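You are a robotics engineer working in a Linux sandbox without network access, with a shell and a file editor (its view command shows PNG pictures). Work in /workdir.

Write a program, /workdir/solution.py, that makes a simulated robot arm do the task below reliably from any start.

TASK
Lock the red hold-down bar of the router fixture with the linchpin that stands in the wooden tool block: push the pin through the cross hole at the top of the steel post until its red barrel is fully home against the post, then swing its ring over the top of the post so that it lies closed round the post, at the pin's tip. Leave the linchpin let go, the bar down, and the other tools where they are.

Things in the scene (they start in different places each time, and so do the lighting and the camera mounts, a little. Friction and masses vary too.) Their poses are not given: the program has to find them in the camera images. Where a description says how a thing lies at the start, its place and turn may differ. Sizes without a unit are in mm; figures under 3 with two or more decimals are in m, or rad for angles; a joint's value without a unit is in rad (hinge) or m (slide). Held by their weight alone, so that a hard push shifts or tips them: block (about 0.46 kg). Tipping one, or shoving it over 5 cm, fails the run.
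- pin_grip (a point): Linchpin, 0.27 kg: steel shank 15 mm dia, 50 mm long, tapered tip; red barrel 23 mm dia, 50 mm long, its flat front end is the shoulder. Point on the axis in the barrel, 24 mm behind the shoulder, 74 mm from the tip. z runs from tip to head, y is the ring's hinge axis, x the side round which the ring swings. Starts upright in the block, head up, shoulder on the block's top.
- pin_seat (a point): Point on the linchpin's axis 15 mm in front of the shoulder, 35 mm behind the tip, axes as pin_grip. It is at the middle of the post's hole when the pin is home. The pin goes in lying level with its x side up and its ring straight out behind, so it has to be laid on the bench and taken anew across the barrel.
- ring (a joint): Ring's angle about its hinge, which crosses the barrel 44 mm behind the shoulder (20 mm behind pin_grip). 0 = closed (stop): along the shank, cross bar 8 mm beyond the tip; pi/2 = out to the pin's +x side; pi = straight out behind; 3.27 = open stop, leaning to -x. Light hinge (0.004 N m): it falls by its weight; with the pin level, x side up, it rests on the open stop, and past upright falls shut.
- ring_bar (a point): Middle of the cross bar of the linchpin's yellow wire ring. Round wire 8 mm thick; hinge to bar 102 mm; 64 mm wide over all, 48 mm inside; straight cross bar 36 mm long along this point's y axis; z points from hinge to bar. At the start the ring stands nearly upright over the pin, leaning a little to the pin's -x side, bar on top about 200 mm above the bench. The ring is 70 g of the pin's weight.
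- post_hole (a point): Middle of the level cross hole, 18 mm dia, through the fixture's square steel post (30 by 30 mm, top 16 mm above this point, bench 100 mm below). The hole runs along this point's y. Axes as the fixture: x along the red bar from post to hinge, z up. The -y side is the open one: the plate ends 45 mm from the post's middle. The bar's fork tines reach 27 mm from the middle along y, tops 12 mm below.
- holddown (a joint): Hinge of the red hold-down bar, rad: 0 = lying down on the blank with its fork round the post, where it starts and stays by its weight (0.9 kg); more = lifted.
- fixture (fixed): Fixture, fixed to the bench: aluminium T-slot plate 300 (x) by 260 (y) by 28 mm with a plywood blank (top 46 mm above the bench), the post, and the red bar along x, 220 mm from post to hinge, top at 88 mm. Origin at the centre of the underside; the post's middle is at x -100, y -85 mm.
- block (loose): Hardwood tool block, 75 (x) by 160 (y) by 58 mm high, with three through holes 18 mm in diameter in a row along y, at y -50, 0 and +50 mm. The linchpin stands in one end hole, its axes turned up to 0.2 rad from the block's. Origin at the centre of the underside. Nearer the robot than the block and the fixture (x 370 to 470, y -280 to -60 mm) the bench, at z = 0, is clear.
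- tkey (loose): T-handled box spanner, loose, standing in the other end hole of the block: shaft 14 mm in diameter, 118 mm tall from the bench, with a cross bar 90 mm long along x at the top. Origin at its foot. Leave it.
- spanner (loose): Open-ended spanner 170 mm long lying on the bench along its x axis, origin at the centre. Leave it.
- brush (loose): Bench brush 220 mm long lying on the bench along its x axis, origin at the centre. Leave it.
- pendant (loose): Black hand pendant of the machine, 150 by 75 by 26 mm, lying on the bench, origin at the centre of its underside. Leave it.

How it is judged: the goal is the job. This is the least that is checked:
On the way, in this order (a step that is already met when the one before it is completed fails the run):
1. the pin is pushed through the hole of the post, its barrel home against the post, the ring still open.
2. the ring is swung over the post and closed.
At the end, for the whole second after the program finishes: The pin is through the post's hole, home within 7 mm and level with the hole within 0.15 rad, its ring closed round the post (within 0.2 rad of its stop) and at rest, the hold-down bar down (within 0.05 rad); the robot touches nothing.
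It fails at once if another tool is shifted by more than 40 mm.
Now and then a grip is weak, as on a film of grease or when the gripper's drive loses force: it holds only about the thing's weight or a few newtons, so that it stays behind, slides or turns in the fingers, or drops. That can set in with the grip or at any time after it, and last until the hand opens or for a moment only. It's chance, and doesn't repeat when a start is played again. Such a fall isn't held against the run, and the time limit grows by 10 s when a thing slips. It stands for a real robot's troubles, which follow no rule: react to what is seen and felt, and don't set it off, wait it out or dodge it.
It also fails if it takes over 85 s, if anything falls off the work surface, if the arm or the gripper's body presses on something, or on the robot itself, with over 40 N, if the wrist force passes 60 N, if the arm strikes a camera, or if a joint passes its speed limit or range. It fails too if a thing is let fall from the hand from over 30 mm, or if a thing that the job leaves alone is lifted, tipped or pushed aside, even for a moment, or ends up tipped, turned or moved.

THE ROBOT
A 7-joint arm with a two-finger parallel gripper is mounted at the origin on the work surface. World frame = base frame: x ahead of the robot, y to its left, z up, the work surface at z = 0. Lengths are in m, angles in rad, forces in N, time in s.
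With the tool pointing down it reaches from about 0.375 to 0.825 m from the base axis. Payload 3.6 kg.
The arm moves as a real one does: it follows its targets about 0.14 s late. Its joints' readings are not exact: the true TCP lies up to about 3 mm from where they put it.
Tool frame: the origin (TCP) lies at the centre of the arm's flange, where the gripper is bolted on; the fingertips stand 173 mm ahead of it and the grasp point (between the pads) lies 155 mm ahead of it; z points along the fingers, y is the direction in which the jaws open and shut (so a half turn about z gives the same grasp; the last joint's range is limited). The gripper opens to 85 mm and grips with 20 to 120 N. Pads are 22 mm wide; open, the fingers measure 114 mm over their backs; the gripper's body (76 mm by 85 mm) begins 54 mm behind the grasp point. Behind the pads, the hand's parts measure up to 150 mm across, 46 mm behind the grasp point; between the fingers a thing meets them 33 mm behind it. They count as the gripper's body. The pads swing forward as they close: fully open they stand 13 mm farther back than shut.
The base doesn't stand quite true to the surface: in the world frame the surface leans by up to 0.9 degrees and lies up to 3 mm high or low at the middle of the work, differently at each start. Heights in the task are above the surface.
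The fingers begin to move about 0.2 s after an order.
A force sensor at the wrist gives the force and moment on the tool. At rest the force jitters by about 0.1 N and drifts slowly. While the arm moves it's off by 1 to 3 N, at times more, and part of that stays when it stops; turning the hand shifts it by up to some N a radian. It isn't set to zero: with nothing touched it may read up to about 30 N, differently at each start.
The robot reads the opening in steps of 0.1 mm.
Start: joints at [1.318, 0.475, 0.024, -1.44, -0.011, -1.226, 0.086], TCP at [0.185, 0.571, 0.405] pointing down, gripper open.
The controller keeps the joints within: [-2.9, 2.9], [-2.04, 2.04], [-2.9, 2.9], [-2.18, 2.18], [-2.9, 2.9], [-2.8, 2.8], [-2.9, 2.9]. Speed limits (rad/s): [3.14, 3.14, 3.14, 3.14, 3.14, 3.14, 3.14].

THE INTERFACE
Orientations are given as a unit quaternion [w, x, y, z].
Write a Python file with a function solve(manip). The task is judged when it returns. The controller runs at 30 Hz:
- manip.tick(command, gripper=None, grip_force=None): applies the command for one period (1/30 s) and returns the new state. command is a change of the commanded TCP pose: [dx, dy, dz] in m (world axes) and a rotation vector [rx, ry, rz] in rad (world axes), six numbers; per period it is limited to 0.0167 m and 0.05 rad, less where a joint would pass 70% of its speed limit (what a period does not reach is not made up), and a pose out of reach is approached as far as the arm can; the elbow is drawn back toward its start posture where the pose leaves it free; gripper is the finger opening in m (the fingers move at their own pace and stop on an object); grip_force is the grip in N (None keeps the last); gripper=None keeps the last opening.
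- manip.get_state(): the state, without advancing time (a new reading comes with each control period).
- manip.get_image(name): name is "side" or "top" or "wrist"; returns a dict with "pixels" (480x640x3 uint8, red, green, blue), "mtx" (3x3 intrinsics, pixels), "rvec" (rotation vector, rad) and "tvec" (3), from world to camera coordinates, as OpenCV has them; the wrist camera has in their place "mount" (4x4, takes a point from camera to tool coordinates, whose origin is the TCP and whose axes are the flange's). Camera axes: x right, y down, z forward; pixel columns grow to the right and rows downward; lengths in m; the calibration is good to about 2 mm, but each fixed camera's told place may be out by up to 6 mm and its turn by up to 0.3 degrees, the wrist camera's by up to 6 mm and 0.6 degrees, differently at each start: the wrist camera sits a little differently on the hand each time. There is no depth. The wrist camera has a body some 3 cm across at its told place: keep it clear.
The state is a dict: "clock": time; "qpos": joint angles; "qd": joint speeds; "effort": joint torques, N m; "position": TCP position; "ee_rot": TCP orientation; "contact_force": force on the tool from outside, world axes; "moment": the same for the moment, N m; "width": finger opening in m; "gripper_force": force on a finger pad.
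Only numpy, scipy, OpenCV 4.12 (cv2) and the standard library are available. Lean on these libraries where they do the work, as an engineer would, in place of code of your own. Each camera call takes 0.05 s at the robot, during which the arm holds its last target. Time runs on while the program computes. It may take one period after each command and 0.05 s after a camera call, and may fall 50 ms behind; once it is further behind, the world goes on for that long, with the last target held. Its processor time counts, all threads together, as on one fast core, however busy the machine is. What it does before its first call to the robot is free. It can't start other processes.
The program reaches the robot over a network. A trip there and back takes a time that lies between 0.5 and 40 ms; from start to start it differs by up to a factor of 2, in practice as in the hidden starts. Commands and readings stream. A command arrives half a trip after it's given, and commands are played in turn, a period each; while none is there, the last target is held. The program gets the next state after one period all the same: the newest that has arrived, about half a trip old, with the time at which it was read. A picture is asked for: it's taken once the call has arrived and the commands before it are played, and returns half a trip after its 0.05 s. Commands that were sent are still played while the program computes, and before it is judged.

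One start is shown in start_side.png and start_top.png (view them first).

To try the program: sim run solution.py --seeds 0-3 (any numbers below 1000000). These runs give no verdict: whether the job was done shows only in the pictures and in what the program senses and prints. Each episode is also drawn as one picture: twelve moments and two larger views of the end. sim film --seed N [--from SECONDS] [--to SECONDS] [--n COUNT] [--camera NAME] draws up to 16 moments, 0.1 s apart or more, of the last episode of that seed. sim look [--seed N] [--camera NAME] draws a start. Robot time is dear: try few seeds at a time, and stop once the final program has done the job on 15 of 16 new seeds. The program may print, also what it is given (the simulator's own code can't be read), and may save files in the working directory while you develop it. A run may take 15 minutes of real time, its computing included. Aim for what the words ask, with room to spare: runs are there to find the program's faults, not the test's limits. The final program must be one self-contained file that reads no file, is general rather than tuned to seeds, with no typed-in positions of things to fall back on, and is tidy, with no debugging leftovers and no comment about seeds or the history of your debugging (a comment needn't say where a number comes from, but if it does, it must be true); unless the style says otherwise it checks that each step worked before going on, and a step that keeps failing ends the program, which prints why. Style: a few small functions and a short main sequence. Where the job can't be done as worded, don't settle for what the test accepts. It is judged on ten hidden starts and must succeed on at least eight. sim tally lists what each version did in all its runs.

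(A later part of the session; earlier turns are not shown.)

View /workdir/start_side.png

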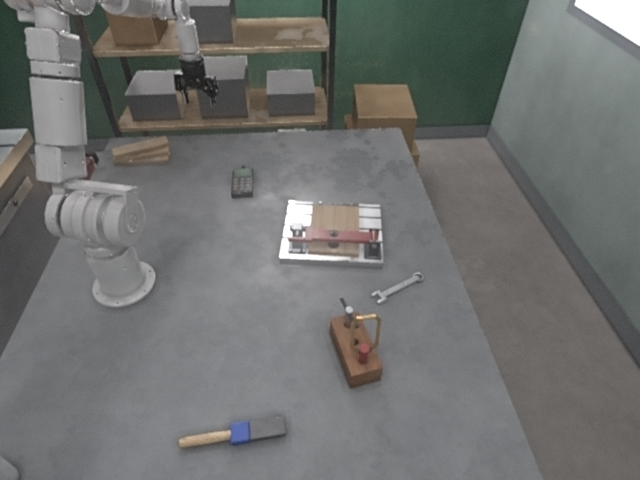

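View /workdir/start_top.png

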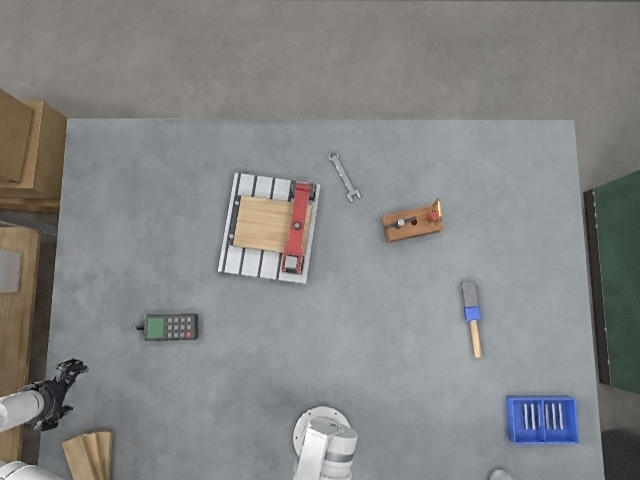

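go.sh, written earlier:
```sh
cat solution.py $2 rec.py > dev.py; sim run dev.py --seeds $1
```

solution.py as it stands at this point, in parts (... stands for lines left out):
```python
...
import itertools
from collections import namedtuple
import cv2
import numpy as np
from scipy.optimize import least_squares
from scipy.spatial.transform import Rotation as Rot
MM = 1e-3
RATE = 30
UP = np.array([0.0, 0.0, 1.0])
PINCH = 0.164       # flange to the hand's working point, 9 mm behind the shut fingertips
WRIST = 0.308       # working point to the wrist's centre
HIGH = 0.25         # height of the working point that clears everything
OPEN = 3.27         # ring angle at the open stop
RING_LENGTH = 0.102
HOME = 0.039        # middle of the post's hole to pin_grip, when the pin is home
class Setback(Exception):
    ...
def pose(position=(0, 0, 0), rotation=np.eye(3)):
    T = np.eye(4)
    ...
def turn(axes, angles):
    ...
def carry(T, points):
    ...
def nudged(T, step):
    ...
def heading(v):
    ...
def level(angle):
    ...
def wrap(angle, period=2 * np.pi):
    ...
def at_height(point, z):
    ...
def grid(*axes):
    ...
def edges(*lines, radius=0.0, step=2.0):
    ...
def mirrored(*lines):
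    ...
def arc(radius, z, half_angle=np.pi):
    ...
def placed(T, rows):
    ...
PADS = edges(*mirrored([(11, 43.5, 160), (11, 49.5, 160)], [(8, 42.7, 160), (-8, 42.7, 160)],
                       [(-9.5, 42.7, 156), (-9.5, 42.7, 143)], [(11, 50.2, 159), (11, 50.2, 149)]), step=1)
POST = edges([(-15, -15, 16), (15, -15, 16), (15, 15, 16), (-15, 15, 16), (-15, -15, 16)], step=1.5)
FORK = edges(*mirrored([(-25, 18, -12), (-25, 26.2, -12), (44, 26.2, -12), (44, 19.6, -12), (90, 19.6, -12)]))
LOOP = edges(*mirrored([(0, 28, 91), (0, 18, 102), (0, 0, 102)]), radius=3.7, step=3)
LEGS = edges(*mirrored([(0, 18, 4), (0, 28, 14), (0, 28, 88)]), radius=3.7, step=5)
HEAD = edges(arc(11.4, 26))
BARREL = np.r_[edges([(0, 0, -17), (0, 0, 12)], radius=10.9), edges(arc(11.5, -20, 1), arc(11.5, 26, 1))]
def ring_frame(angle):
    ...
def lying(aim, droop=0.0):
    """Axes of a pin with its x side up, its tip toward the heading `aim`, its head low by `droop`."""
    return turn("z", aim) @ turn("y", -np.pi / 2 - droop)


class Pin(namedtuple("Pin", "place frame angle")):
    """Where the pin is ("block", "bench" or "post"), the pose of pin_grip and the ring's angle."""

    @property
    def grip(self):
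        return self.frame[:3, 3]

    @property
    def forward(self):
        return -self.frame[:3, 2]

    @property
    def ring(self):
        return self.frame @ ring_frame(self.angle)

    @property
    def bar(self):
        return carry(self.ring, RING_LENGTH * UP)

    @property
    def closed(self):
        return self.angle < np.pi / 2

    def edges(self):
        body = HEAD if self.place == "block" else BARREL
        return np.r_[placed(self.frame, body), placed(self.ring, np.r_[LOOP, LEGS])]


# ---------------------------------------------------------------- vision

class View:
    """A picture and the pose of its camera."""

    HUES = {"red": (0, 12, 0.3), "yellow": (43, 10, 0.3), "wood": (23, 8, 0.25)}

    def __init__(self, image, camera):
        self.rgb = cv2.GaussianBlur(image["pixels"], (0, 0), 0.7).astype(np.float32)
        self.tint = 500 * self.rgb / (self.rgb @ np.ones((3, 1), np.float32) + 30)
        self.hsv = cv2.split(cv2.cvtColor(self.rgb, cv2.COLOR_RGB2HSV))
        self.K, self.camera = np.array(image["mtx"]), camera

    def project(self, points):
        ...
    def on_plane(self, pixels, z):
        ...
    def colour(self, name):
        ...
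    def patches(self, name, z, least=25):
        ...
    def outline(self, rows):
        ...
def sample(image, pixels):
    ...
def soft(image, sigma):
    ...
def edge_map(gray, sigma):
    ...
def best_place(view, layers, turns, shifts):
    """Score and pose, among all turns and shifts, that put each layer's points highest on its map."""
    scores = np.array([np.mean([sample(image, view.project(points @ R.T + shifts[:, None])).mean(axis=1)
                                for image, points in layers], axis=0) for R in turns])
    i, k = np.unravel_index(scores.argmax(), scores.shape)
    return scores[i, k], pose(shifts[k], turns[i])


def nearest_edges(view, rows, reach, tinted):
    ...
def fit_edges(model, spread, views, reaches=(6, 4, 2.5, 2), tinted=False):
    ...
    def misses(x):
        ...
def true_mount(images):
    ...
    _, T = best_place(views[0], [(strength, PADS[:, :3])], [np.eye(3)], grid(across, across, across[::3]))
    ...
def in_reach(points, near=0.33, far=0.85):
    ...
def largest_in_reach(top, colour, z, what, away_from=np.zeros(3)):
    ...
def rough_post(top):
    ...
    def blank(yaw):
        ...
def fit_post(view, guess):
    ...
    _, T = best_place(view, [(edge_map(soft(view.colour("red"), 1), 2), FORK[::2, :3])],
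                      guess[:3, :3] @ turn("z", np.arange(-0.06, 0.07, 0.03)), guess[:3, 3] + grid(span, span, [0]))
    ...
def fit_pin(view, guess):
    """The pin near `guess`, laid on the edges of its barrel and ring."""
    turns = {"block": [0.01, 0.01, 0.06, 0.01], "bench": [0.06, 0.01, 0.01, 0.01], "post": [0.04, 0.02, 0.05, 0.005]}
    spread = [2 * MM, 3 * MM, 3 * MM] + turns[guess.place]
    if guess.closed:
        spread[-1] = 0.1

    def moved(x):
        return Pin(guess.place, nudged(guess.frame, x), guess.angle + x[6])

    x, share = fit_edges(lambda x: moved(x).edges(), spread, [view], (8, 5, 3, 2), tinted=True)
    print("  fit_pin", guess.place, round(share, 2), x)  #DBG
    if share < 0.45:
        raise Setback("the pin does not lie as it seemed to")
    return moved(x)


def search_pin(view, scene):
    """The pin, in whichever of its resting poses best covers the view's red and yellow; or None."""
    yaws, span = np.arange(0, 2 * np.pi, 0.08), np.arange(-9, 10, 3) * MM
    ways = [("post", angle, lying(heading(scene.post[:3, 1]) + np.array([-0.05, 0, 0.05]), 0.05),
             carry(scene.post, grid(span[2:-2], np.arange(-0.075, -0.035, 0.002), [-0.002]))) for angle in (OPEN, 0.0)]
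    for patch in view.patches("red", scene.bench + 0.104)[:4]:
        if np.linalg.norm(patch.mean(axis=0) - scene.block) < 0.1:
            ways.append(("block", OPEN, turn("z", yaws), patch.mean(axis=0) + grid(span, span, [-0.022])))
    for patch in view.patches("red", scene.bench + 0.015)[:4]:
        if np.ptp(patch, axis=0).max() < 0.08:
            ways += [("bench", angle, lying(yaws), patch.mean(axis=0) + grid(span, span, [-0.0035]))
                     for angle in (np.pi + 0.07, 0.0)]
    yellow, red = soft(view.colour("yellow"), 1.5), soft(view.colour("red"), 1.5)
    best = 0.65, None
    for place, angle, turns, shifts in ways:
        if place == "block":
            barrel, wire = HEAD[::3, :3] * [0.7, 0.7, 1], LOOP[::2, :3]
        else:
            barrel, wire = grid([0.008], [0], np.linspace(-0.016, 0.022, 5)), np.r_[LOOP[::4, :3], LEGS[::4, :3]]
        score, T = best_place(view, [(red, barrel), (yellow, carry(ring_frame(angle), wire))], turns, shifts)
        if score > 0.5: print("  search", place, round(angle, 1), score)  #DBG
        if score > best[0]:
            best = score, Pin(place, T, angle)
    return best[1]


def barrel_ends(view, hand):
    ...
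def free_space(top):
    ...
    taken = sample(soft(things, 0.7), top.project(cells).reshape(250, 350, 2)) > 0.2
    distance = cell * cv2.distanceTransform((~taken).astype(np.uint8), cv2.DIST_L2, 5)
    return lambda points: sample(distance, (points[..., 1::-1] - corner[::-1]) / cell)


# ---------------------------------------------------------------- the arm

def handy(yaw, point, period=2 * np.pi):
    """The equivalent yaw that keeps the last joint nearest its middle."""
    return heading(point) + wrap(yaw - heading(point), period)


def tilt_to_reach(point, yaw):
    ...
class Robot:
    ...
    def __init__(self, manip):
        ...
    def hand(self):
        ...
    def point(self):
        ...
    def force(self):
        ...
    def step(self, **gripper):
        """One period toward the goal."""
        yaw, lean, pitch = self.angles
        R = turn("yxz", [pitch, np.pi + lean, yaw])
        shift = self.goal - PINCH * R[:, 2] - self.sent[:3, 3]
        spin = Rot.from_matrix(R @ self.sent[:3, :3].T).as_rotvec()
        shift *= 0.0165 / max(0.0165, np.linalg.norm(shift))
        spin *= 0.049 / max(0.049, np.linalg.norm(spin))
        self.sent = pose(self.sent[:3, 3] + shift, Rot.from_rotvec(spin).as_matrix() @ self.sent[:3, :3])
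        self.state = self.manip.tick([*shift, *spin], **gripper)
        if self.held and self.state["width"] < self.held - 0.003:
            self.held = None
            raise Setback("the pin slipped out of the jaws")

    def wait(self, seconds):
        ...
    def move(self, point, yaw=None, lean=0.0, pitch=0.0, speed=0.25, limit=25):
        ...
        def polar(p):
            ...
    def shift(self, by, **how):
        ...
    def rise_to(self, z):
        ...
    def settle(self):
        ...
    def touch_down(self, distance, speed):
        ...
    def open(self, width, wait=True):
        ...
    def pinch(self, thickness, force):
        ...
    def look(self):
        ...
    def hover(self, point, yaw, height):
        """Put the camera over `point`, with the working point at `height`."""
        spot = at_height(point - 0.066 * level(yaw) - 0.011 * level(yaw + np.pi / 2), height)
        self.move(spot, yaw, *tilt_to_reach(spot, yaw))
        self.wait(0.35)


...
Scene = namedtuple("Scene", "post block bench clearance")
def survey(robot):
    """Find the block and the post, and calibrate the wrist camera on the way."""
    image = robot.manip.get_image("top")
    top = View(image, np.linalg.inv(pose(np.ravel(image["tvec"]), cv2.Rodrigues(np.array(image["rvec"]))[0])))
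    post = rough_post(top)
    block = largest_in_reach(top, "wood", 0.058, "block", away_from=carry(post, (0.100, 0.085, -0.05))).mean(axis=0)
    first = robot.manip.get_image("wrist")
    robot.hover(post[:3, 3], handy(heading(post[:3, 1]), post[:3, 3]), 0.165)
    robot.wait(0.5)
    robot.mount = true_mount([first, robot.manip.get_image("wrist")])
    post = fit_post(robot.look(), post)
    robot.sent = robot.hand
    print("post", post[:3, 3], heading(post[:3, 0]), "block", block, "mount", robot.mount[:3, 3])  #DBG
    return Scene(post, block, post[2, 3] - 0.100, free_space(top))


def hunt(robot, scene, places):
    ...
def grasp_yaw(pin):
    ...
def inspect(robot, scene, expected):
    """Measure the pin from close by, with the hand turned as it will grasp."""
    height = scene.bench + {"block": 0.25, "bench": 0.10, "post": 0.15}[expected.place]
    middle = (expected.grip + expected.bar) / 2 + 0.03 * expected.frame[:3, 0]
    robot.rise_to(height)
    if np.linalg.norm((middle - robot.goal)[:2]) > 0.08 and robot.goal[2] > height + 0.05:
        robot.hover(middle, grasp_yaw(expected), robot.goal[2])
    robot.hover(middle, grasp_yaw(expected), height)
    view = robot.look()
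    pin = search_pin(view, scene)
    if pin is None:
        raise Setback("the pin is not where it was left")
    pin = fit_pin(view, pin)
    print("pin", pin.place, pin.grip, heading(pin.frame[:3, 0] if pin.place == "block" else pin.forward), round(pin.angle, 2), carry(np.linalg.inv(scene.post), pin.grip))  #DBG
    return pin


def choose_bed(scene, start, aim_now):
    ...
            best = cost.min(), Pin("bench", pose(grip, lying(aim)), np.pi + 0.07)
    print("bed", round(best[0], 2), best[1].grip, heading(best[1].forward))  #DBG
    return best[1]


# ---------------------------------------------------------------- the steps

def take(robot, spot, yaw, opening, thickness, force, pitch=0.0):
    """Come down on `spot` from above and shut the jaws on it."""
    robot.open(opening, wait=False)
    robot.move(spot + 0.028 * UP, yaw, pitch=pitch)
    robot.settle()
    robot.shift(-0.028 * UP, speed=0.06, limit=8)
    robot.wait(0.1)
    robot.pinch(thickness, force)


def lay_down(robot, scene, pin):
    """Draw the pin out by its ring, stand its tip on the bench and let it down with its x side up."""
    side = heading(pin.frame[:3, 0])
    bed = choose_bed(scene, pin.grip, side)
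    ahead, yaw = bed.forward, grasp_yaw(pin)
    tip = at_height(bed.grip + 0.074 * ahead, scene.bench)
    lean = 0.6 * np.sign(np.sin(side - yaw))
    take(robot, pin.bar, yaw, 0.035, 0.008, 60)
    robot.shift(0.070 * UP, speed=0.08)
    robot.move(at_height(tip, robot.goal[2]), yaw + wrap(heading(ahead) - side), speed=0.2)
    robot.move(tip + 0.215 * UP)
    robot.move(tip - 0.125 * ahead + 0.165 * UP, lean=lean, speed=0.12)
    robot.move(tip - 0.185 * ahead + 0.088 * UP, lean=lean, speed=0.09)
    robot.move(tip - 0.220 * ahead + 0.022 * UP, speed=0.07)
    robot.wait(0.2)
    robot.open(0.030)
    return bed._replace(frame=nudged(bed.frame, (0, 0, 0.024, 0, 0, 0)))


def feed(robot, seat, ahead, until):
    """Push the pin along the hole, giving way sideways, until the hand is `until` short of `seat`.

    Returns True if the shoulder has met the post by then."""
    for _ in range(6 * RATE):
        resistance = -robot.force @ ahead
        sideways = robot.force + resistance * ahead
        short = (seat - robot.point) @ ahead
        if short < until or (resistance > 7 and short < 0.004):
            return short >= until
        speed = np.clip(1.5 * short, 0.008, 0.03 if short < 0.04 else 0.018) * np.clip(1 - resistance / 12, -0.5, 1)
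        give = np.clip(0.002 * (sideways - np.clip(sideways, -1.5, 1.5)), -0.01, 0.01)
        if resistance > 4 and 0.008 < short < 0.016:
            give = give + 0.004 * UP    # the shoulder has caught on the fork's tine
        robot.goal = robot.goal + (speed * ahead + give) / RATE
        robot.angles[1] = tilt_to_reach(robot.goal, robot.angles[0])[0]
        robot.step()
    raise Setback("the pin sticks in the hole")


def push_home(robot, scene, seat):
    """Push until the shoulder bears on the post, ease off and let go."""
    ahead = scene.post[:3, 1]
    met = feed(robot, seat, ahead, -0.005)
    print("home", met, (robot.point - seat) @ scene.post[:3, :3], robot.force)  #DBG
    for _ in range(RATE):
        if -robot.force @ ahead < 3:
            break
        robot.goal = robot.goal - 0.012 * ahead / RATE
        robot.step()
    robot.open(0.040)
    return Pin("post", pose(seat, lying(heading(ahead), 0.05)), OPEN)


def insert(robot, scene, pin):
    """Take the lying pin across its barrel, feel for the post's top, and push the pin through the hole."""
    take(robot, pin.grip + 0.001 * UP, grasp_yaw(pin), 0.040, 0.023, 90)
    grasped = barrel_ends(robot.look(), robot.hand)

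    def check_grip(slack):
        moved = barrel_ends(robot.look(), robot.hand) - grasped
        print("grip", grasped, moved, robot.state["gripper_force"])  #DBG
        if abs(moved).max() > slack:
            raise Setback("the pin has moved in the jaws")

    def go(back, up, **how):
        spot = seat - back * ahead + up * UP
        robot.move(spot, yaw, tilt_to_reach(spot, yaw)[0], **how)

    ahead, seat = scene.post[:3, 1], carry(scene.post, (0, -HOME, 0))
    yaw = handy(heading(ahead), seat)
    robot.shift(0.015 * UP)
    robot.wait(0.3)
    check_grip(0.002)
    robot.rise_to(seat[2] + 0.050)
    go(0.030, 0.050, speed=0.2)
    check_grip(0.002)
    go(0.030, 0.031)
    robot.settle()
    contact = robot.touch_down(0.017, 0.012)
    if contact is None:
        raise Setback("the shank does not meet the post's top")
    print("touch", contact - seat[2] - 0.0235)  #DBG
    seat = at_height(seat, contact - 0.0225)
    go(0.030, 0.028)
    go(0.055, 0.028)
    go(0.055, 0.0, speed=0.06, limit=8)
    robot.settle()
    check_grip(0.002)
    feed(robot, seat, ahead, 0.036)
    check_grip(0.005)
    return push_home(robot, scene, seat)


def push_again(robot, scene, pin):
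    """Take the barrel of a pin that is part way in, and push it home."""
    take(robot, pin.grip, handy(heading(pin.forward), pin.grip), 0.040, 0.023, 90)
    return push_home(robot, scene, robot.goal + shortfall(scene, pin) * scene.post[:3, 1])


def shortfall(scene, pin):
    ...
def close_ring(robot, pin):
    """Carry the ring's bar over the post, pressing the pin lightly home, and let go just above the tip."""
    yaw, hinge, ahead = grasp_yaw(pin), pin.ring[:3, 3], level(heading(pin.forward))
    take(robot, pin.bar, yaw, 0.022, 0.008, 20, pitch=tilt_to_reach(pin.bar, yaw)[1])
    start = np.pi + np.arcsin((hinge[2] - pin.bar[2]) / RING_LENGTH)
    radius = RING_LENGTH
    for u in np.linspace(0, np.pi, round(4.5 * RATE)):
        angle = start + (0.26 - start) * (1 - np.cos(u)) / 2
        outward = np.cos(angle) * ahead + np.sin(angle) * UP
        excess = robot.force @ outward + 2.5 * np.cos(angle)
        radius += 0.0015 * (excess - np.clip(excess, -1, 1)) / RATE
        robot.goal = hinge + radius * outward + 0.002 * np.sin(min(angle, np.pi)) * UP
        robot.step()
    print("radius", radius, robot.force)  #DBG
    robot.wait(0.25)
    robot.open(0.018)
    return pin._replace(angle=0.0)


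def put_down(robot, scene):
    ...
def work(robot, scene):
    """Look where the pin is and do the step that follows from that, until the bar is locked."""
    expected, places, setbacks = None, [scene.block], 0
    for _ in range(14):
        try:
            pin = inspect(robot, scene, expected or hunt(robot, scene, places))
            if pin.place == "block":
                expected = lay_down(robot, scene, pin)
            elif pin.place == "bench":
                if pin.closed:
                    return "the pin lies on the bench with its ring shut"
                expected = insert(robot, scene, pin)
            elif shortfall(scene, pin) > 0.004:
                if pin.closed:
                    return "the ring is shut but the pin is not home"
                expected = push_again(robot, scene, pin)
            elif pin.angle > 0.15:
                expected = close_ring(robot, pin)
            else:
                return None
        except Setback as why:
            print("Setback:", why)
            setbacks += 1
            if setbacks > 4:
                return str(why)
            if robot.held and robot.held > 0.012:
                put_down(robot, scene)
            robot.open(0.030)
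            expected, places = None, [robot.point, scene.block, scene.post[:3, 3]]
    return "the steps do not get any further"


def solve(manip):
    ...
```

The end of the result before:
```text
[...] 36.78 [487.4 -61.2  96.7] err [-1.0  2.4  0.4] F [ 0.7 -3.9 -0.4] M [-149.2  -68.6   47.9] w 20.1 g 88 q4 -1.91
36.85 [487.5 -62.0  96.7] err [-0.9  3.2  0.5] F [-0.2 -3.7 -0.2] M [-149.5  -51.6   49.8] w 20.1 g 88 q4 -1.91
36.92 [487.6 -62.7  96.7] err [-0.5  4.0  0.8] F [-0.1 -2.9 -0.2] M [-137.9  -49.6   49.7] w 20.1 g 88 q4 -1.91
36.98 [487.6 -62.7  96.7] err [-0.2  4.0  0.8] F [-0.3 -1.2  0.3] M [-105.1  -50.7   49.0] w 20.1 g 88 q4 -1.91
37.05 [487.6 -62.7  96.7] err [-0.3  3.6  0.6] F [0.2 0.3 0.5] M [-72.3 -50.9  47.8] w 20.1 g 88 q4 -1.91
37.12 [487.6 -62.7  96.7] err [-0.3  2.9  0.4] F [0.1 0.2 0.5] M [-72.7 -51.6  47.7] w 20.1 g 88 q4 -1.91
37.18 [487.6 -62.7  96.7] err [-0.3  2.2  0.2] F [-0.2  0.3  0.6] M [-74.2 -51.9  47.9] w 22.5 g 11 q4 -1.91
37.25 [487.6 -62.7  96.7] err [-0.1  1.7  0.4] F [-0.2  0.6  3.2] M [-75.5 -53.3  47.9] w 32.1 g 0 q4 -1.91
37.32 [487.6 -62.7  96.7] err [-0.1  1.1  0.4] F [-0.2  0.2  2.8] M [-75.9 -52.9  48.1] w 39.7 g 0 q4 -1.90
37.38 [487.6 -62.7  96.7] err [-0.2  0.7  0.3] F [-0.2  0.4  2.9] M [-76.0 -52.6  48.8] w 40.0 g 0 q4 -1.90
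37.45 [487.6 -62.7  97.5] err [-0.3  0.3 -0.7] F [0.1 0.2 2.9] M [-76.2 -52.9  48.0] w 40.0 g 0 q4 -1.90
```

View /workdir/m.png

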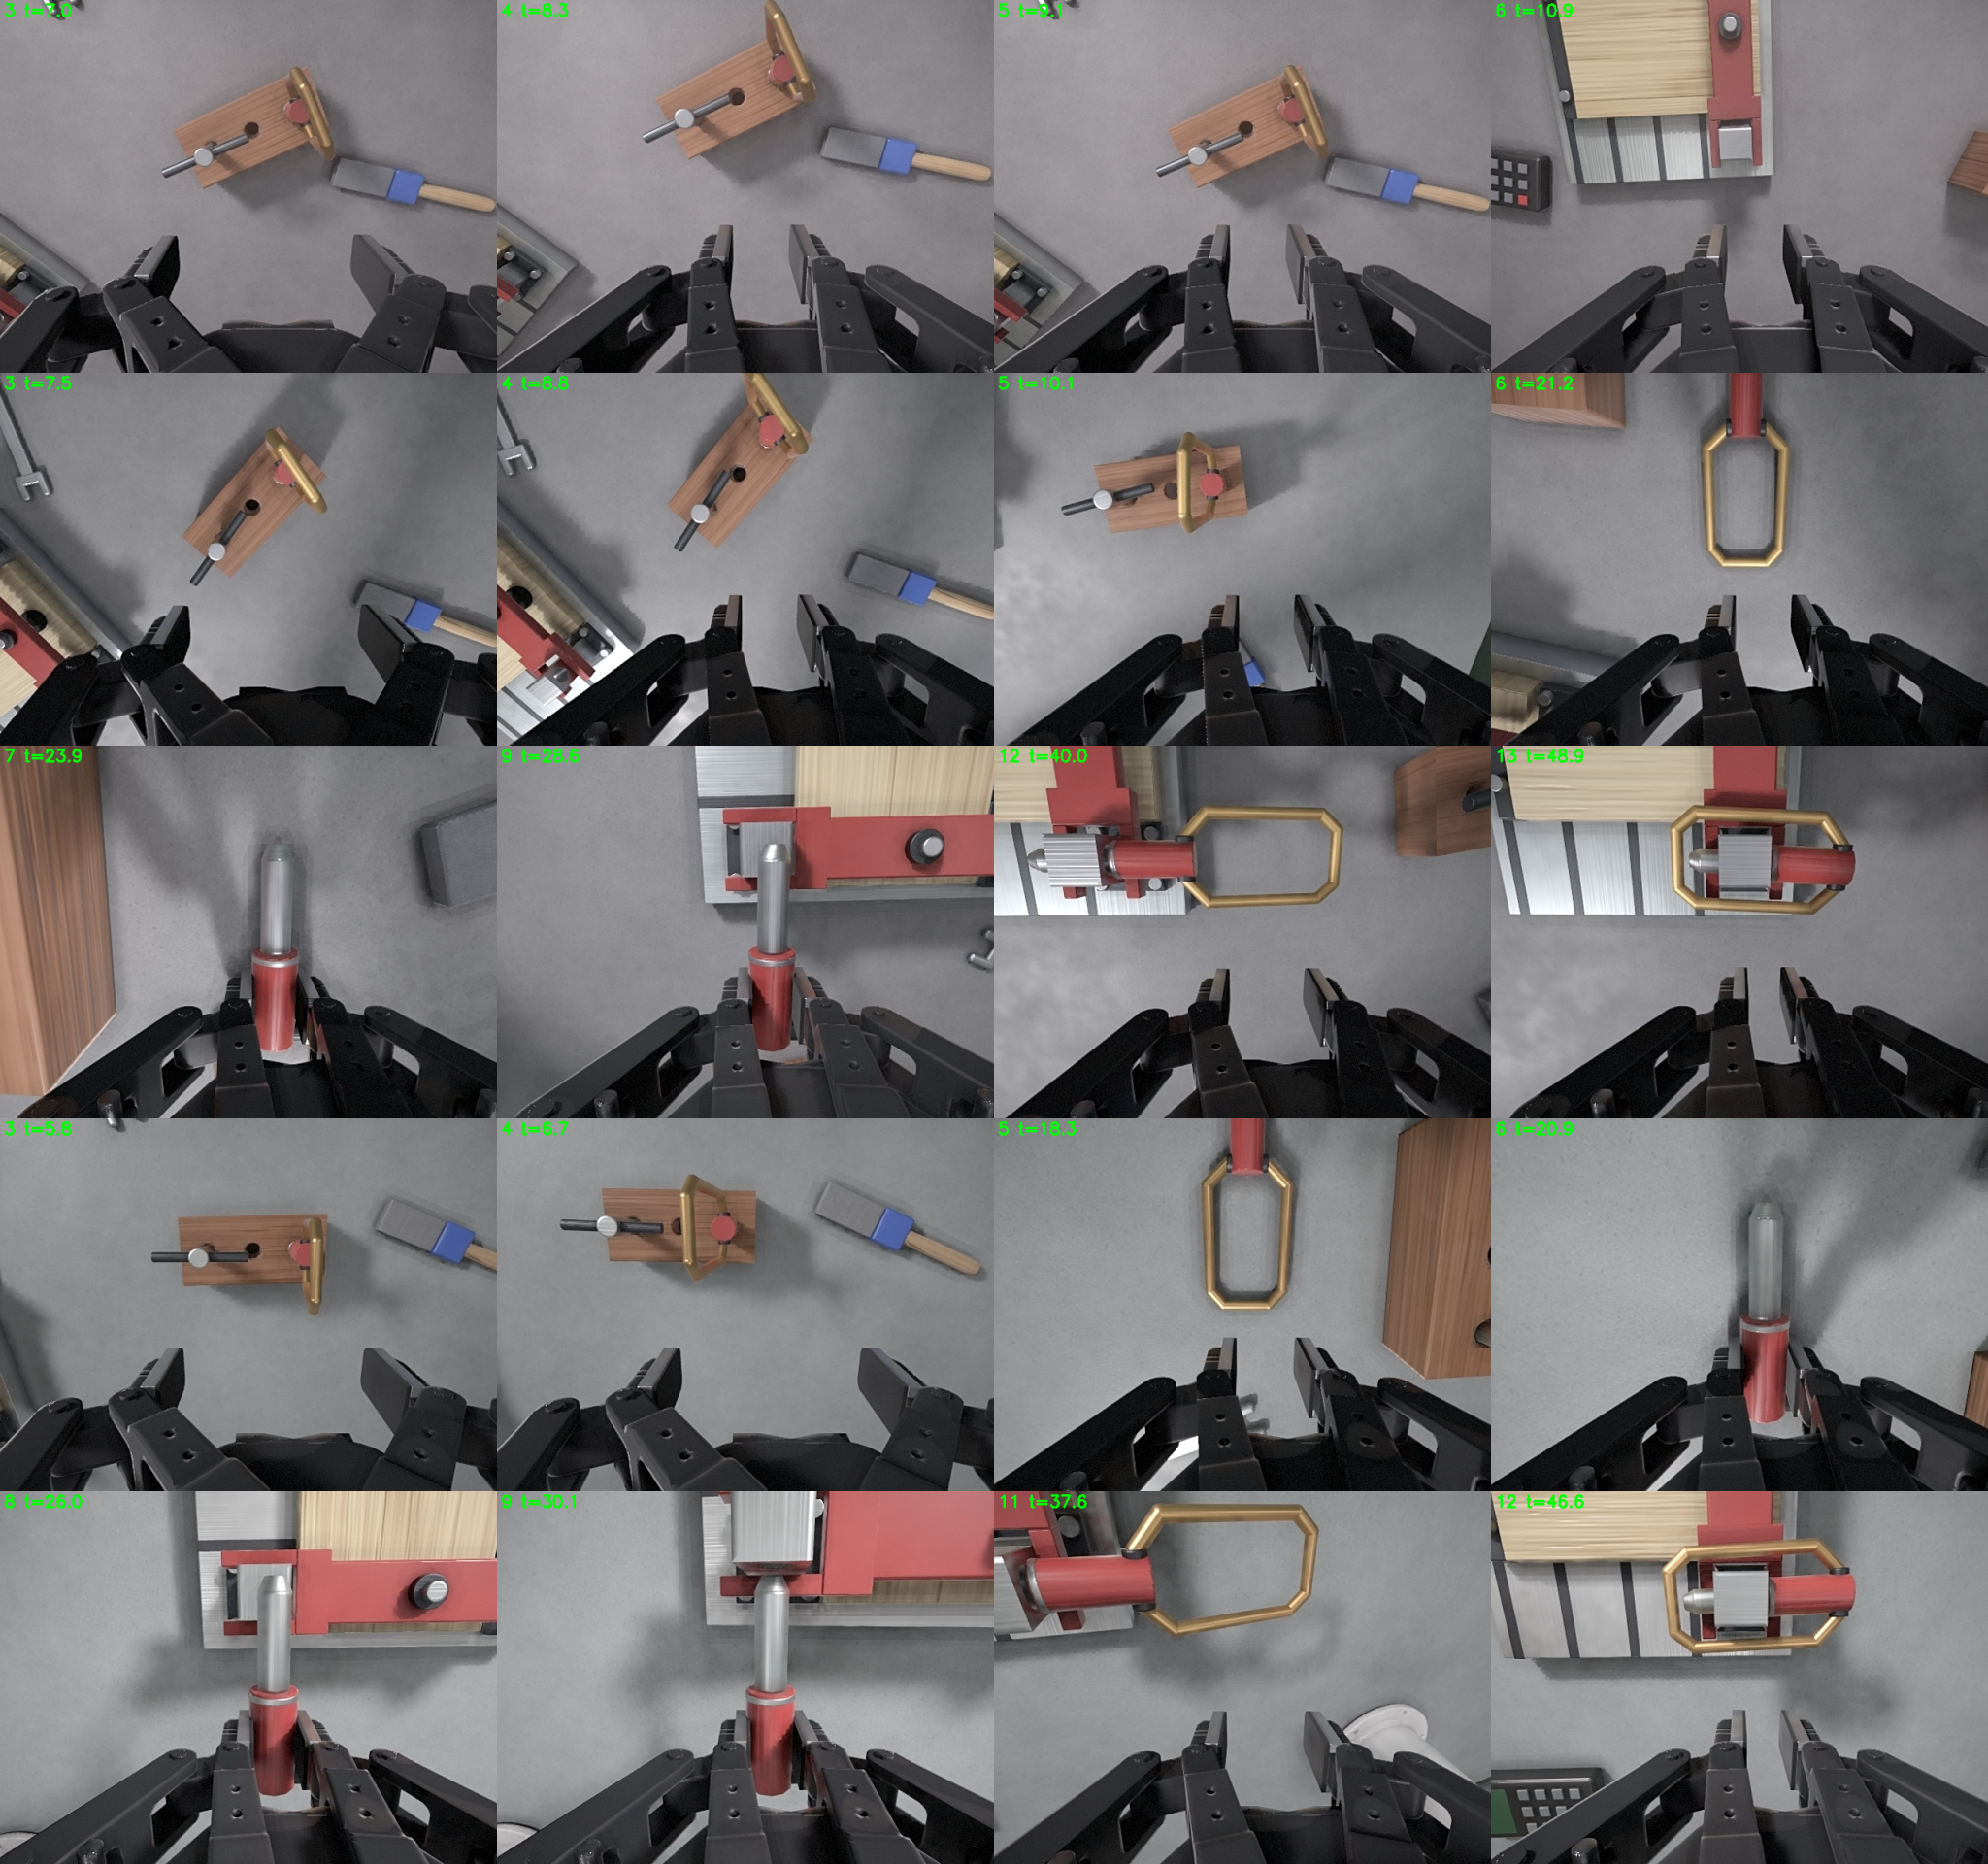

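```bash
cd /workdir; python3 - <<'E'
s=open('solution.py').read()
def R(a,b):
    global s
    assert s.count(a)==1,(s.count(a),a)
    s=s.replace(a,b)
R('''        self.rgb = cv2.GaussianBlur(image["pixels"], (0, 0), 0.7).astype(np.float32)
''','''        some = image["pixels"][::8, ::8].reshape(-1, 3).astype(np.float32)
        gray = np.mean(some[(some.min(axis=1) > 60) & (np.ptp(some, axis=1) < 0.2 * some.max(axis=1))], axis=0)
        self.rgb = cv2.GaussianBlur(image["pixels"], (0, 0), 0.7) * (gray.mean() / gray)
''')
R('"""A picture and the pose of its camera."""','"""A picture, balanced on the gray of the bench, and the pose of its camera."""')
R('''    scores = np.array([np.mean([sample(image, view.project(points @ R.T + shifts[:, None])).mean(axis=1)
                                for image, points in layers], axis=0) for R in turns])''','''    scores = np.array([np.prod([sample(image, view.project(points @ R.T + shifts[:, None])).mean(axis=1)
                                for image, points in layers], axis=0) for R in turns])''')
R("best = 0.65, None","best = 0.3, None")
R("if score > 0.5: print","if score > 0.2: print")
R("spread = [2 * MM, 3 * MM, 3 * MM] + turns","spread = [4 * MM] * 3 + turns")
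R('''        spot = at_height(point - 0.066 * level(yaw) - 0.011 * level(yaw + np.pi / 2), height)
        self.move(spot, yaw, *tilt_to_reach(spot, yaw))
''','''        spot, tilt = at_height(point, height), (0.0, 0.0)
        for _ in range(3):
            spot = at_height(point - hand_axes(yaw, *tilt) @ (self.mount[:3, 3] - PINCH * UP), height)
            tilt = tilt_to_reach(spot, yaw)
        self.move(spot, yaw, *tilt)
''')
R('''        yaw, lean, pitch = self.angles
        R = turn("yxz", [pitch, np.pi + lean, yaw])
''','''        R = hand_axes(*self.angles)
''')
R('''def handy(''','''def hand_axes(yaw, lean, pitch):
    return turn("yxz", [pitch, np.pi + lean, yaw])


def handy(''')
R('''    first = robot.manip.get_image("wrist")
''','''    first = robot.manip.get_image("wrist")
    robot.mount = np.array(first["mount"])
''')
R('''    middle = (expected.grip + expected.bar) / 2 + 0.03 * expected.frame[:3, 0]
''','''    middle = (expected.grip + expected.bar) / 2 + 0.03 * expected.frame[:3, 0]
    if expected.place == "bench":
        middle = expected.grip - 0.015 * expected.forward
''')
R('"bench": 0.10,','"bench": 0.11,')
R('''def take(robot, spot, yaw, opening, thickness, force, pitch=0.0):
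    """Come down on `spot` from above and shut the jaws on it."""
    robot.open(opening, wait=False)
    robot.move(spot + 0.028 * UP, yaw, pitch=pitch)
    robot.settle()
    robot.shift(-0.028 * UP, speed=0.06, limit=8)
    robot.wait(0.1)
    robot.pinch(thickness, force)
''','''def straddle(robot, spot, yaw, opening, pitch=0.0):
    """Come down on `spot` from above with the jaws open."""
    robot.open(opening, wait=False)
    robot.move(spot + 0.028 * UP, yaw, pitch=pitch)
    robot.settle()
    robot.shift(-0.028 * UP, speed=0.06, limit=8)
    robot.wait(0.1)
''')
R('''    take(robot, pin.bar, yaw, 0.035, 0.008, 60)
''','''    straddle(robot, pin.bar, yaw, 0.035)
    robot.pinch(0.008, 60)
''')
R("tip = at_height(bed.grip + 0.074 * ahead, scene.bench)","tip = at_height(bed.grip + 0.074 * ahead, pin.grip[2] - 0.082)")
R('''    take(robot, pin.grip + 0.001 * UP, grasp_yaw(pin), 0.040, 0.023, 90)
''','''    straddle(robot, pin.grip + 0.004 * UP, grasp_yaw(pin), 0.040)
    if robot.touch_down(0.018, 0.015) is None:
        raise Setback("the fingertips do not meet the bench")
    print("bench touch", robot.goal[2] - pin.grip[2])  #DBG
    robot.shift(0.004 * UP)
    robot.wait(0.2)
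    robot.pinch(0.023, 90)
''')
R('''    take(robot, pin.grip, handy(heading(pin.forward), pin.grip), 0.040, 0.023, 90)
''','''    straddle(robot, pin.grip, handy(heading(pin.forward), pin.grip), 0.040)
    robot.pinch(0.023, 90)
''')
R('''    take(robot, pin.bar, yaw, 0.022, 0.008, 20, pitch=tilt_to_reach(pin.bar, yaw)[1])
''','''    straddle(robot, pin.bar, yaw, 0.022, pitch=tilt_to_reach(pin.bar, yaw)[1])
    robot.pinch(0.008, 20)
''')
R('''    for _ in range(RATE):
        if -robot.force @ ahead < 3:
            break
        robot.goal = robot.goal - 0.012 * ahead / RATE
        robot.step()
''','''    robot.goal = robot.point - 0.002 * ahead
''')
R("resistance > 7 and","resistance > 6 and")
R("shortfall(scene, pin) > 0.004","shortfall(scene, pin) > 0.005")
open('solution.py','w').write(s)
E
cat > t11.py <<'E'
import solution
from solution import *
import pickle,glob,sys
np.set_printoptions(precision=2,suppress=True,linewidth=200)
out=[]
for f in sys.argv[1:]:
    L=pickle.load(open(f'd/run_{f}.pk','rb'))
    I=[l[1] for l in L if l[0]=='i']
    row=[]
    for im in (I[0],I[3],I[4],I[6],I[-1]):
        v=View(im,np.eye(4)); a=np.clip(v.rgb[...,::-1],0,255).astype(np.uint8)//2
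        for n,c in(('wood',(255,100,0)),('red',(0,0,255)),('yellow',(0,255,255))): a[v.colour(n)>0]=c
        row.append(a[:330,130:530])
    v=View(I[4],np.eye(4)); h,s,_=v.hsv; m=cv2.erode((s>.28).astype(np.uint8),np.ones((3,3)))>0; m[:, :150]=0; m[280:]=0
    print(f,np.histogram((h[m]+20)%360-20,np.arange(-10,56,3))[0])
    out.append(np.hstack(row))
print(np.arange(-10,56,3))
cv2.imwrite('m.png',np.vstack(out))
E
python3 t11.py 7f1f40 a5fc33 1d48e9 74385c
```

View /workdir/m.png

```text
7f1f40 [   0    0    0    0  363  121   82   87   51  178 4417 5758  304  531 1475  370    0    0    0    0    0]
a5fc33 [   0    0    0  114  223   80   78   71  106  543 9632  260  197  276  296  967  530   31    0    0    0]
1d48e9 [    0     0     0   350   189   120    82    51   128   978 10118   302   769   418  1365    23     0     0     0     0     0]
74385c [    0     0     0   323   432   103    96   141   137   146   652 11371   996   437   409  1112   305    33     1     0     0]
[-10  -7  -4  -1   2   5   8  11  14  17  20  23  26  29  32  35  38  41  44  47  50  53]
```

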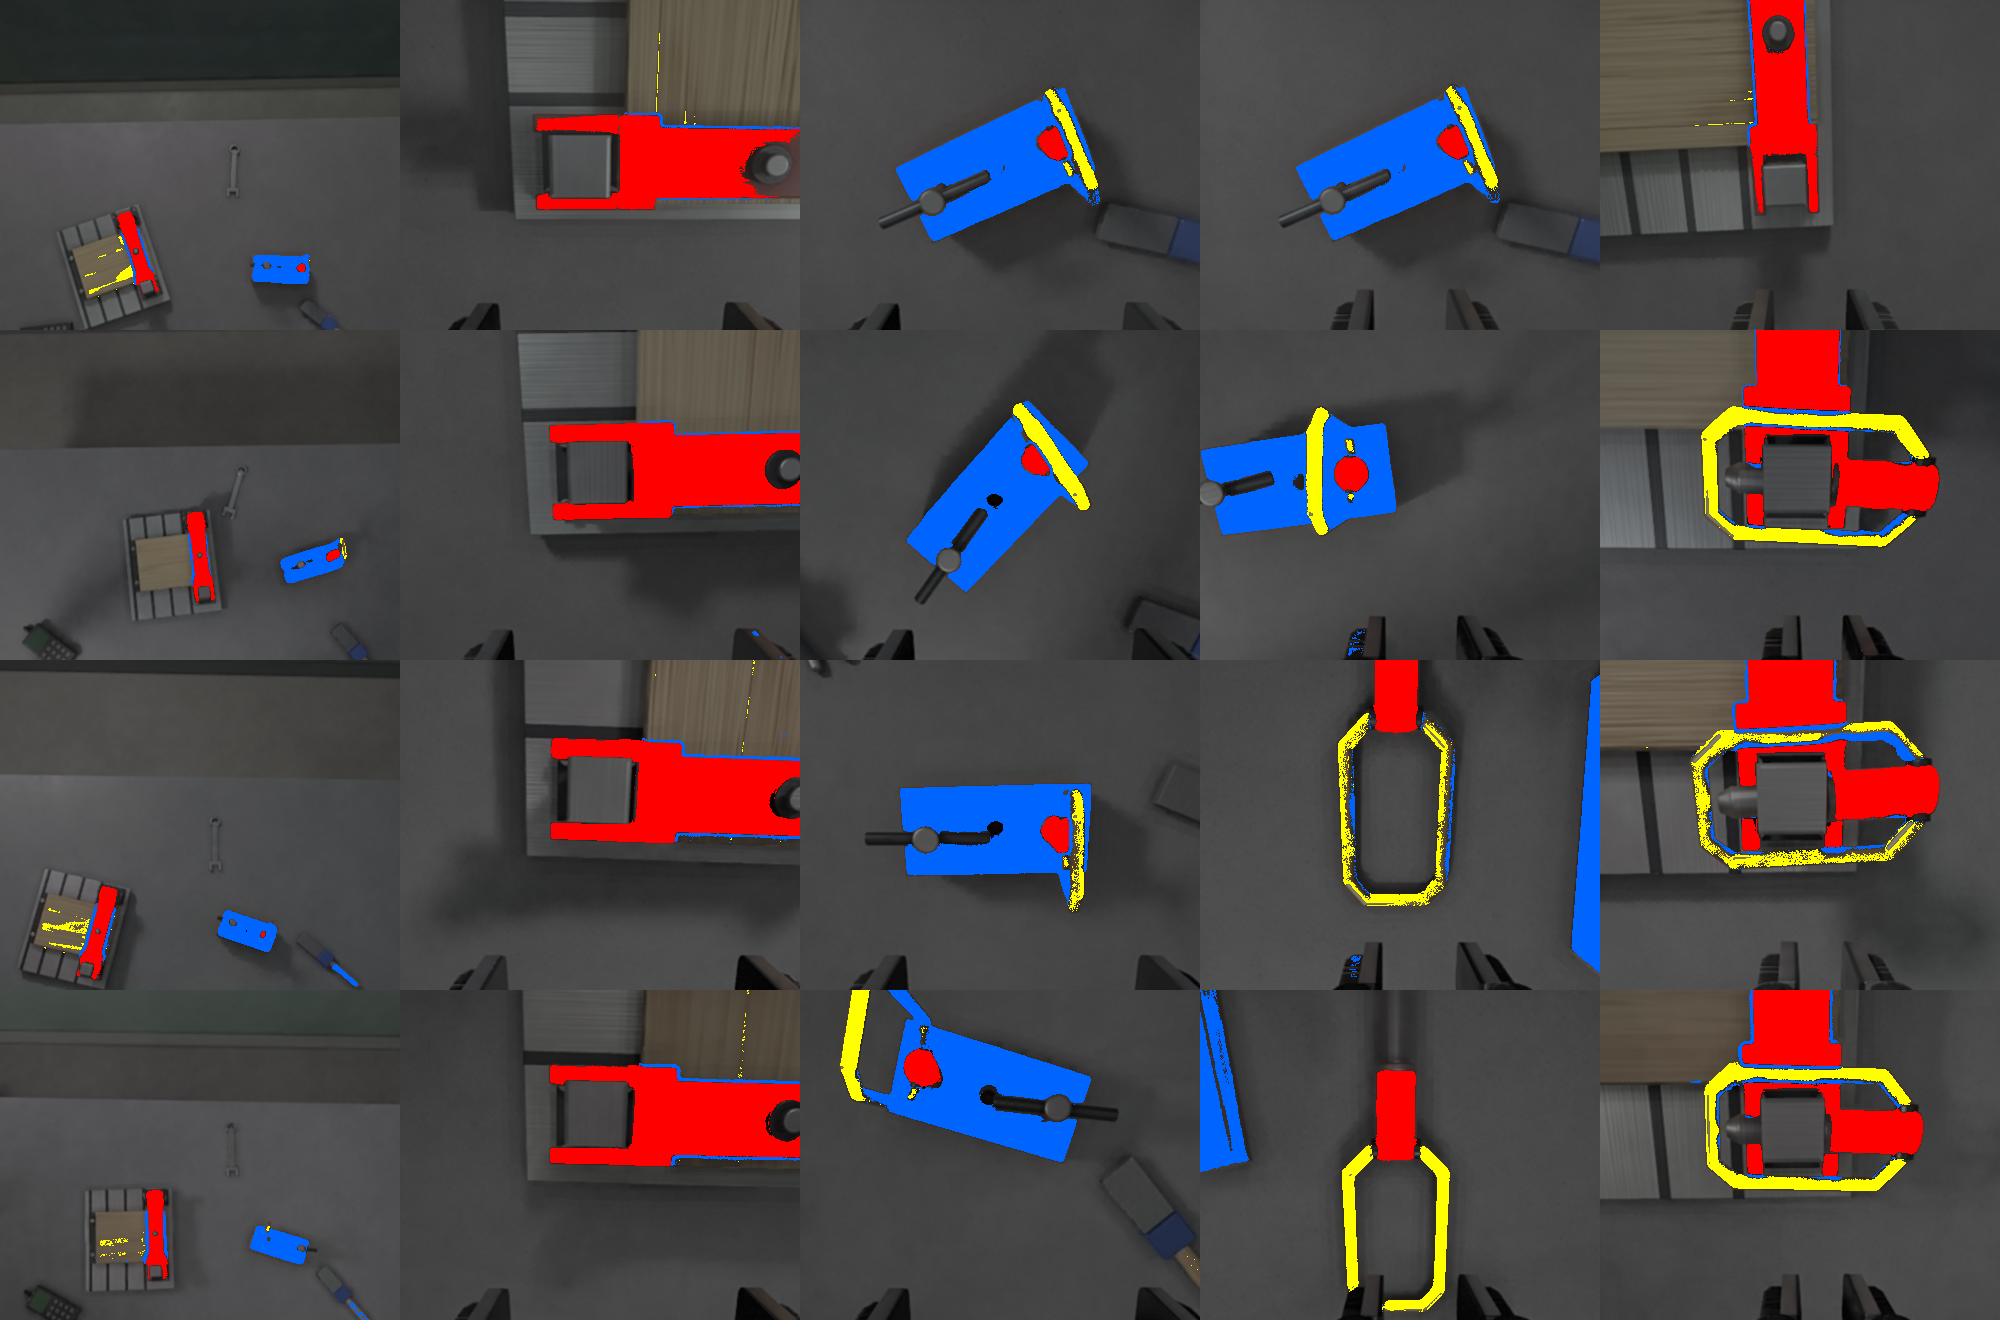

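```bash
cd /workdir; sed -i 's/"yellow": (43, 10, 0.3), "wood": (23, 8, 0.25)/"yellow": (40, 11, 0.32), "wood": (22, 8, 0.25)/' solution.py; bash go.sh 1,18,14,5 | grep -v "search bench\|drawn"
```

```text
seed 1: ran (49.19 s, 0.37 s of it while the program computed)
  peaks (forces smoothed over 0.04 s; joint_speed as a share of its limit): {'wrist_N': 16.53, 'joint_speed': 0.47}
  printed:
      3.3 post [0.4227 0.1214 0.1003] 0.31957306646543737 block [ 0.4624 -0.2468  0.058 ] mount [ 0.0698 -0.0073  0.0321]
      7.2   search block 3.3 0.5569879
      8.4   search block 3.3 0.88448024
      8.4   fit_pin block 0.82 [-0.0031 -0.0004 -0.0038 -0.0145  0.0182  0.0174 -0.0193]
      8.4 pin block [ 0.4655 -0.3086  0.0785] -1.625960814500272 3.25 [-0.0945 -0.4217 -0.0218]
      8.4 bed 0.49 [ 0.6048 -0.1662  0.0118] -1.5000000000000004
     11.0 pinch 0.005535 59.53441858291626 [0.0077 0.7073 8.0211]
     19.7   fit_pin bench 0.91 [-0.0043  0.      0.0016 -0.0143 -0.0001 -0.0003  0.0004]
     19.7 pin bench [ 0.5998 -0.1426  0.0075] -1.4974771810643643 3.21 [ 0.0852 -0.3063 -0.0928]
     22.1 bench touch -0.000982528402345079
     23.1 pinch 0.019845 89.27661180496216 [ 0.03    0.3263 -0.3306]
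     23.8 grip [-0.026  0.019] [0. 0.] 89.01807904243469
     28.3 grip [-0.026  0.019] [0.     0.0003] 88.95460724830627
     30.1 touch -8.106776965913914e-05
     31.6 grip [-0.026  0.019] [0.     0.0003] 89.00771498680115
     33.0 grip [-0.026  0.019] [0.     0.0003] 88.87406945228577
     35.7 home True [-0.001   0.0016  0.0004] [ 2.2291 -7.923  -0.7445]
     38.7   search post 3.3 0.9450187
     38.7   fit_pin post 0.99 [ 0.0003 -0.0027  0.0015 -0.0144 -0.0174  0.007   0.0006]
     38.7 pin post [0.4351 0.0828 0.0985] 1.875984507594001 3.27 [-0.0003 -0.0405 -0.0018]
     41.2 pinch 0.00675 23.126350343227386 [ 0.1685 -0.4763  0.9878]
     45.7 radius 0.10619930879011932 [ 1.5836 -3.7635 -0.2104]
     47.7   search post 0.0 0.9618295
     47.7   fit_pin post 0.93 [ 0.0011  0.0003 -0.0026 -0.0261  0.0108  0.0195 -0.0612]
     47.7 pin post [0.4352 0.0829 0.0995] 1.8641868665910566 -0.06 [-0.0003 -0.0405 -0.0008]
     47.7 The pin is home and its ring is closed.
    log 7f1f40 end 47.7
seed 18: stopped at 24.47 s: the force at the wrist passed 60 N (24.47 s, 0.23 s of it while the program computed)
  peaks (forces smoothed over 0.04 s; joint_speed as a share of its limit): {'wrist_N': 61.31, 'joint_speed': 0.51}
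  printed:
      3.2 post [0.3988 0.1325 0.1003] -0.28854454125406764 block [ 0.5409 -0.2745  0.058 ] mount [ 0.0711 -0.0128  0.0352]
      6.3   search block 3.3 0.38389385
      6.3   search block 3.3 0.28950393
      7.8   search block 3.3 0.99880725
      7.8   fit_pin block 0.82 [ 0.0002 -0.0004 -0.0019  0.0037 -0.0018  0.0016  0.0024]
      7.8 pin block [ 0.5471 -0.3319  0.0804] -1.4015872809500278 3.27 [ 0.2744 -0.403  -0.0199]
      7.8 bed 0.54 [ 0.3868 -0.2129  0.0118] -1.8000000000000003
     10.3 pinch 0.0054 59.68707740306854 [-0.1312  0.3683  6.3915]
     19.2   fit_pin bench 0.86 [-0.0045  0.0021  0.0012  0.0048  0.0031 -0.0005 -0.0022]
     19.2 pin bench [ 0.3884 -0.1899  0.0074] -1.798335005374568 3.21 [ 0.0818 -0.3121 -0.093 ]
     21.6 bench touch -9.326259469453341e-05
     22.6 pinch 0.01998 88.5832679271698 [-0.4473 -0.0721 -0.8548]
     23.3 grip [-0.0247  0.021 ] [0.004  0.0018] 91.74826383590698
     23.3 Setback: the pin has moved in the jaws
seed 14: ran (49.78 s, 0.46 s of it while the program computed)
  peaks (forces smoothed over 0.04 s; joint_speed as a share of its limit): {'wrist_N': 11.31, 'joint_speed': 0.49}
  printed:
      3.2 post [0.4637 0.1556 0.0966] 0.25908719618535736 block [ 0.5141 -0.1746  0.058 ] mount [ 0.0703 -0.0129  0.0319]
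      6.9   search block 3.3 0.4194969
      7.9   search block 3.3 0.999633
      7.9   fit_pin block 0.66 [ 0.0007 -0.0001  0.0008  0.001  -0.0045  0.0042  0.0051]
      7.9 pin block [ 0.5285 -0.2305  0.0794] -1.5589522508991691 3.28 [-0.0362 -0.3899 -0.0172]
      7.9 bed 0.77 [ 0.584  -0.403   0.0081] 0.8999999999999981
     10.5 pinch 0.0054 59.89553153514862 [0.179  0.3355 8.6274]
     21.3   fit_pin bench 0.93 [ 0.004   0.0022  0.0002  0.0234 -0.0042  0.0004  0.0029]
     21.3 pin bench [ 0.5712 -0.4195  0.0121] 0.9034357822647334 3.21 [-0.0434 -0.5835 -0.0845]
     23.8 bench touch -0.0027765264093318077
     24.8 pinch 0.01998 88.18925857543945 [-0.1899  0.0554 -2.875 ]
     25.5 grip [-0.027   0.0193] [ 0.     -0.0003] 88.18536758422852
     28.7 grip [-0.027   0.0193] [0.0005 0.    ] 88.21287274360657
     30.9 touch -0.0007105447415808944
     32.5 grip [-0.027   0.0193] [0.0005 0.    ] 88.31239700317383
     33.8 grip [-0.027   0.0193] [0.0005 0.    ] 88.31239342689514
     36.3 home True [-0.0008  0.0001 -0.0001] [ 2.3597 -7.1704 -0.4853]
     39.3   search post 3.3 0.98686737
     39.3   fit_pin post 0.99 [ 0.0026 -0.0006 -0.0014 -0.0203 -0.0123  0.0027  0.0002]
     39.3 pin post [0.4749 0.1155 0.0972] 1.8095812728942535 3.27 [ 0.0006 -0.0417  0.0006]
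     41.9 pinch 0.00675 23.16442608833313 [ 0.5745 -1.8927  1.0655]
     46.4 radius 0.10577794327830471 [ 1.053  -3.5022  0.3268]
     48.3   search post 0.0 0.9802299
     48.3   fit_pin post 0.93 [ 0.0024 -0.001  -0.0018  0.0163  0.0177 -0.002  -0.0507]
     48.3 pin post [0.4753 0.1159 0.0971] 1.796168570709364 -0.05 [ 0.0011 -0.0414  0.0005]
     48.3 The pin is home and its ring is closed.
    log cec0ed end 48.3
seed 5: ran (49.86 s, 0.33 s of it while the program computed)
  peaks (forces smoothed over 0.04 s; joint_speed as a share of its limit): {'wrist_N': 31.29, 'joint_speed': 0.71}
  printed:
      3.6 post [0.4919 0.0749 0.1002] -0.14417098842017212 block [ 0.5405 -0.3317  0.058 ] mount [ 0.0633 -0.0135  0.0286]
      7.0   search block 3.3 0.6821852
      7.8   search block 3.3 0.62829375
      7.8   fit_pin block 0.88 [-0.0057 -0.0028 -0.007  -0.003   0.0183 -0.0163 -0.0191]
      7.8 pin block [ 0.5671 -0.2955  0.0752] -2.0595111713750365 3.25 [ 0.1276 -0.3557 -0.025 ]
      7.8 bed 0.58 [ 0.5493 -0.1581  0.0117] -0.30000000000000115
     10.4 pinch 0.0054 60.05946636199951 [0.4299 0.6602 9.7431]
     20.4   fit_pin bench 0.91 [-0.0024  0.0046  0.0018  0.0706 -0.0031  0.0005  0.0022]
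     20.4 pin bench [ 0.5373 -0.1519  0.0093] -0.29262161221398075 3.21 [ 0.0776 -0.218  -0.0909]
     22.0 resync [0.0213 0.0013 0.0268]
     23.9 bench touch -0.004533410631538708
     24.9 pinch 0.019845 89.38692927360535 [-0.0211  0.2415 -0.0572]
     25.6 grip [-0.0242  0.0213] [ 0.     -0.0003] 89.04041290283203
     28.2 grip [-0.0242  0.0213] [0. 0.] 88.98423314094543
     30.5 touch -0.0008843643271023507
     32.1 grip [-0.0242  0.0213] [0. 0.] 89.0609872341156
     33.4 grip [-0.0242  0.0213] [0. 0.] 89.06085848808289
     35.9 home True [ 0.0003 -0.0004  0.0003] [-0.8278 -6.2605 -0.9062]
     38.9   search post 3.3 0.99331266
     38.9   fit_pin post 0.98 [-0.0012 -0.0007  0.0001 -0.0024 -0.0227 -0.0054  0.0007]
     38.9 pin post [0.4867 0.0342 0.097 ] 1.4241627664224685 3.27 [ 0.0007 -0.041  -0.0032]
     41.9 pinch 0.00675 23.257901966571808 [0.0298 0.0414 1.8516]
     46.4 radius 0.1055672012179103 [-0.1499 -3.2597  0.3888]
     48.3   search post 0.0 0.9874328
     48.3   fit_pin post 0.96 [-0.0009  0.0004 -0.0025  0.0136  0.0096  0.0305 -0.0323]
     48.3 pin post [0.4858 0.0349 0.0975] 1.390046620038878 -0.03 [-0.0003 -0.0404 -0.0027]
     48.3 The pin is home and its ring is closed.
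    log 42f4a6 end 48.3
4 run
```

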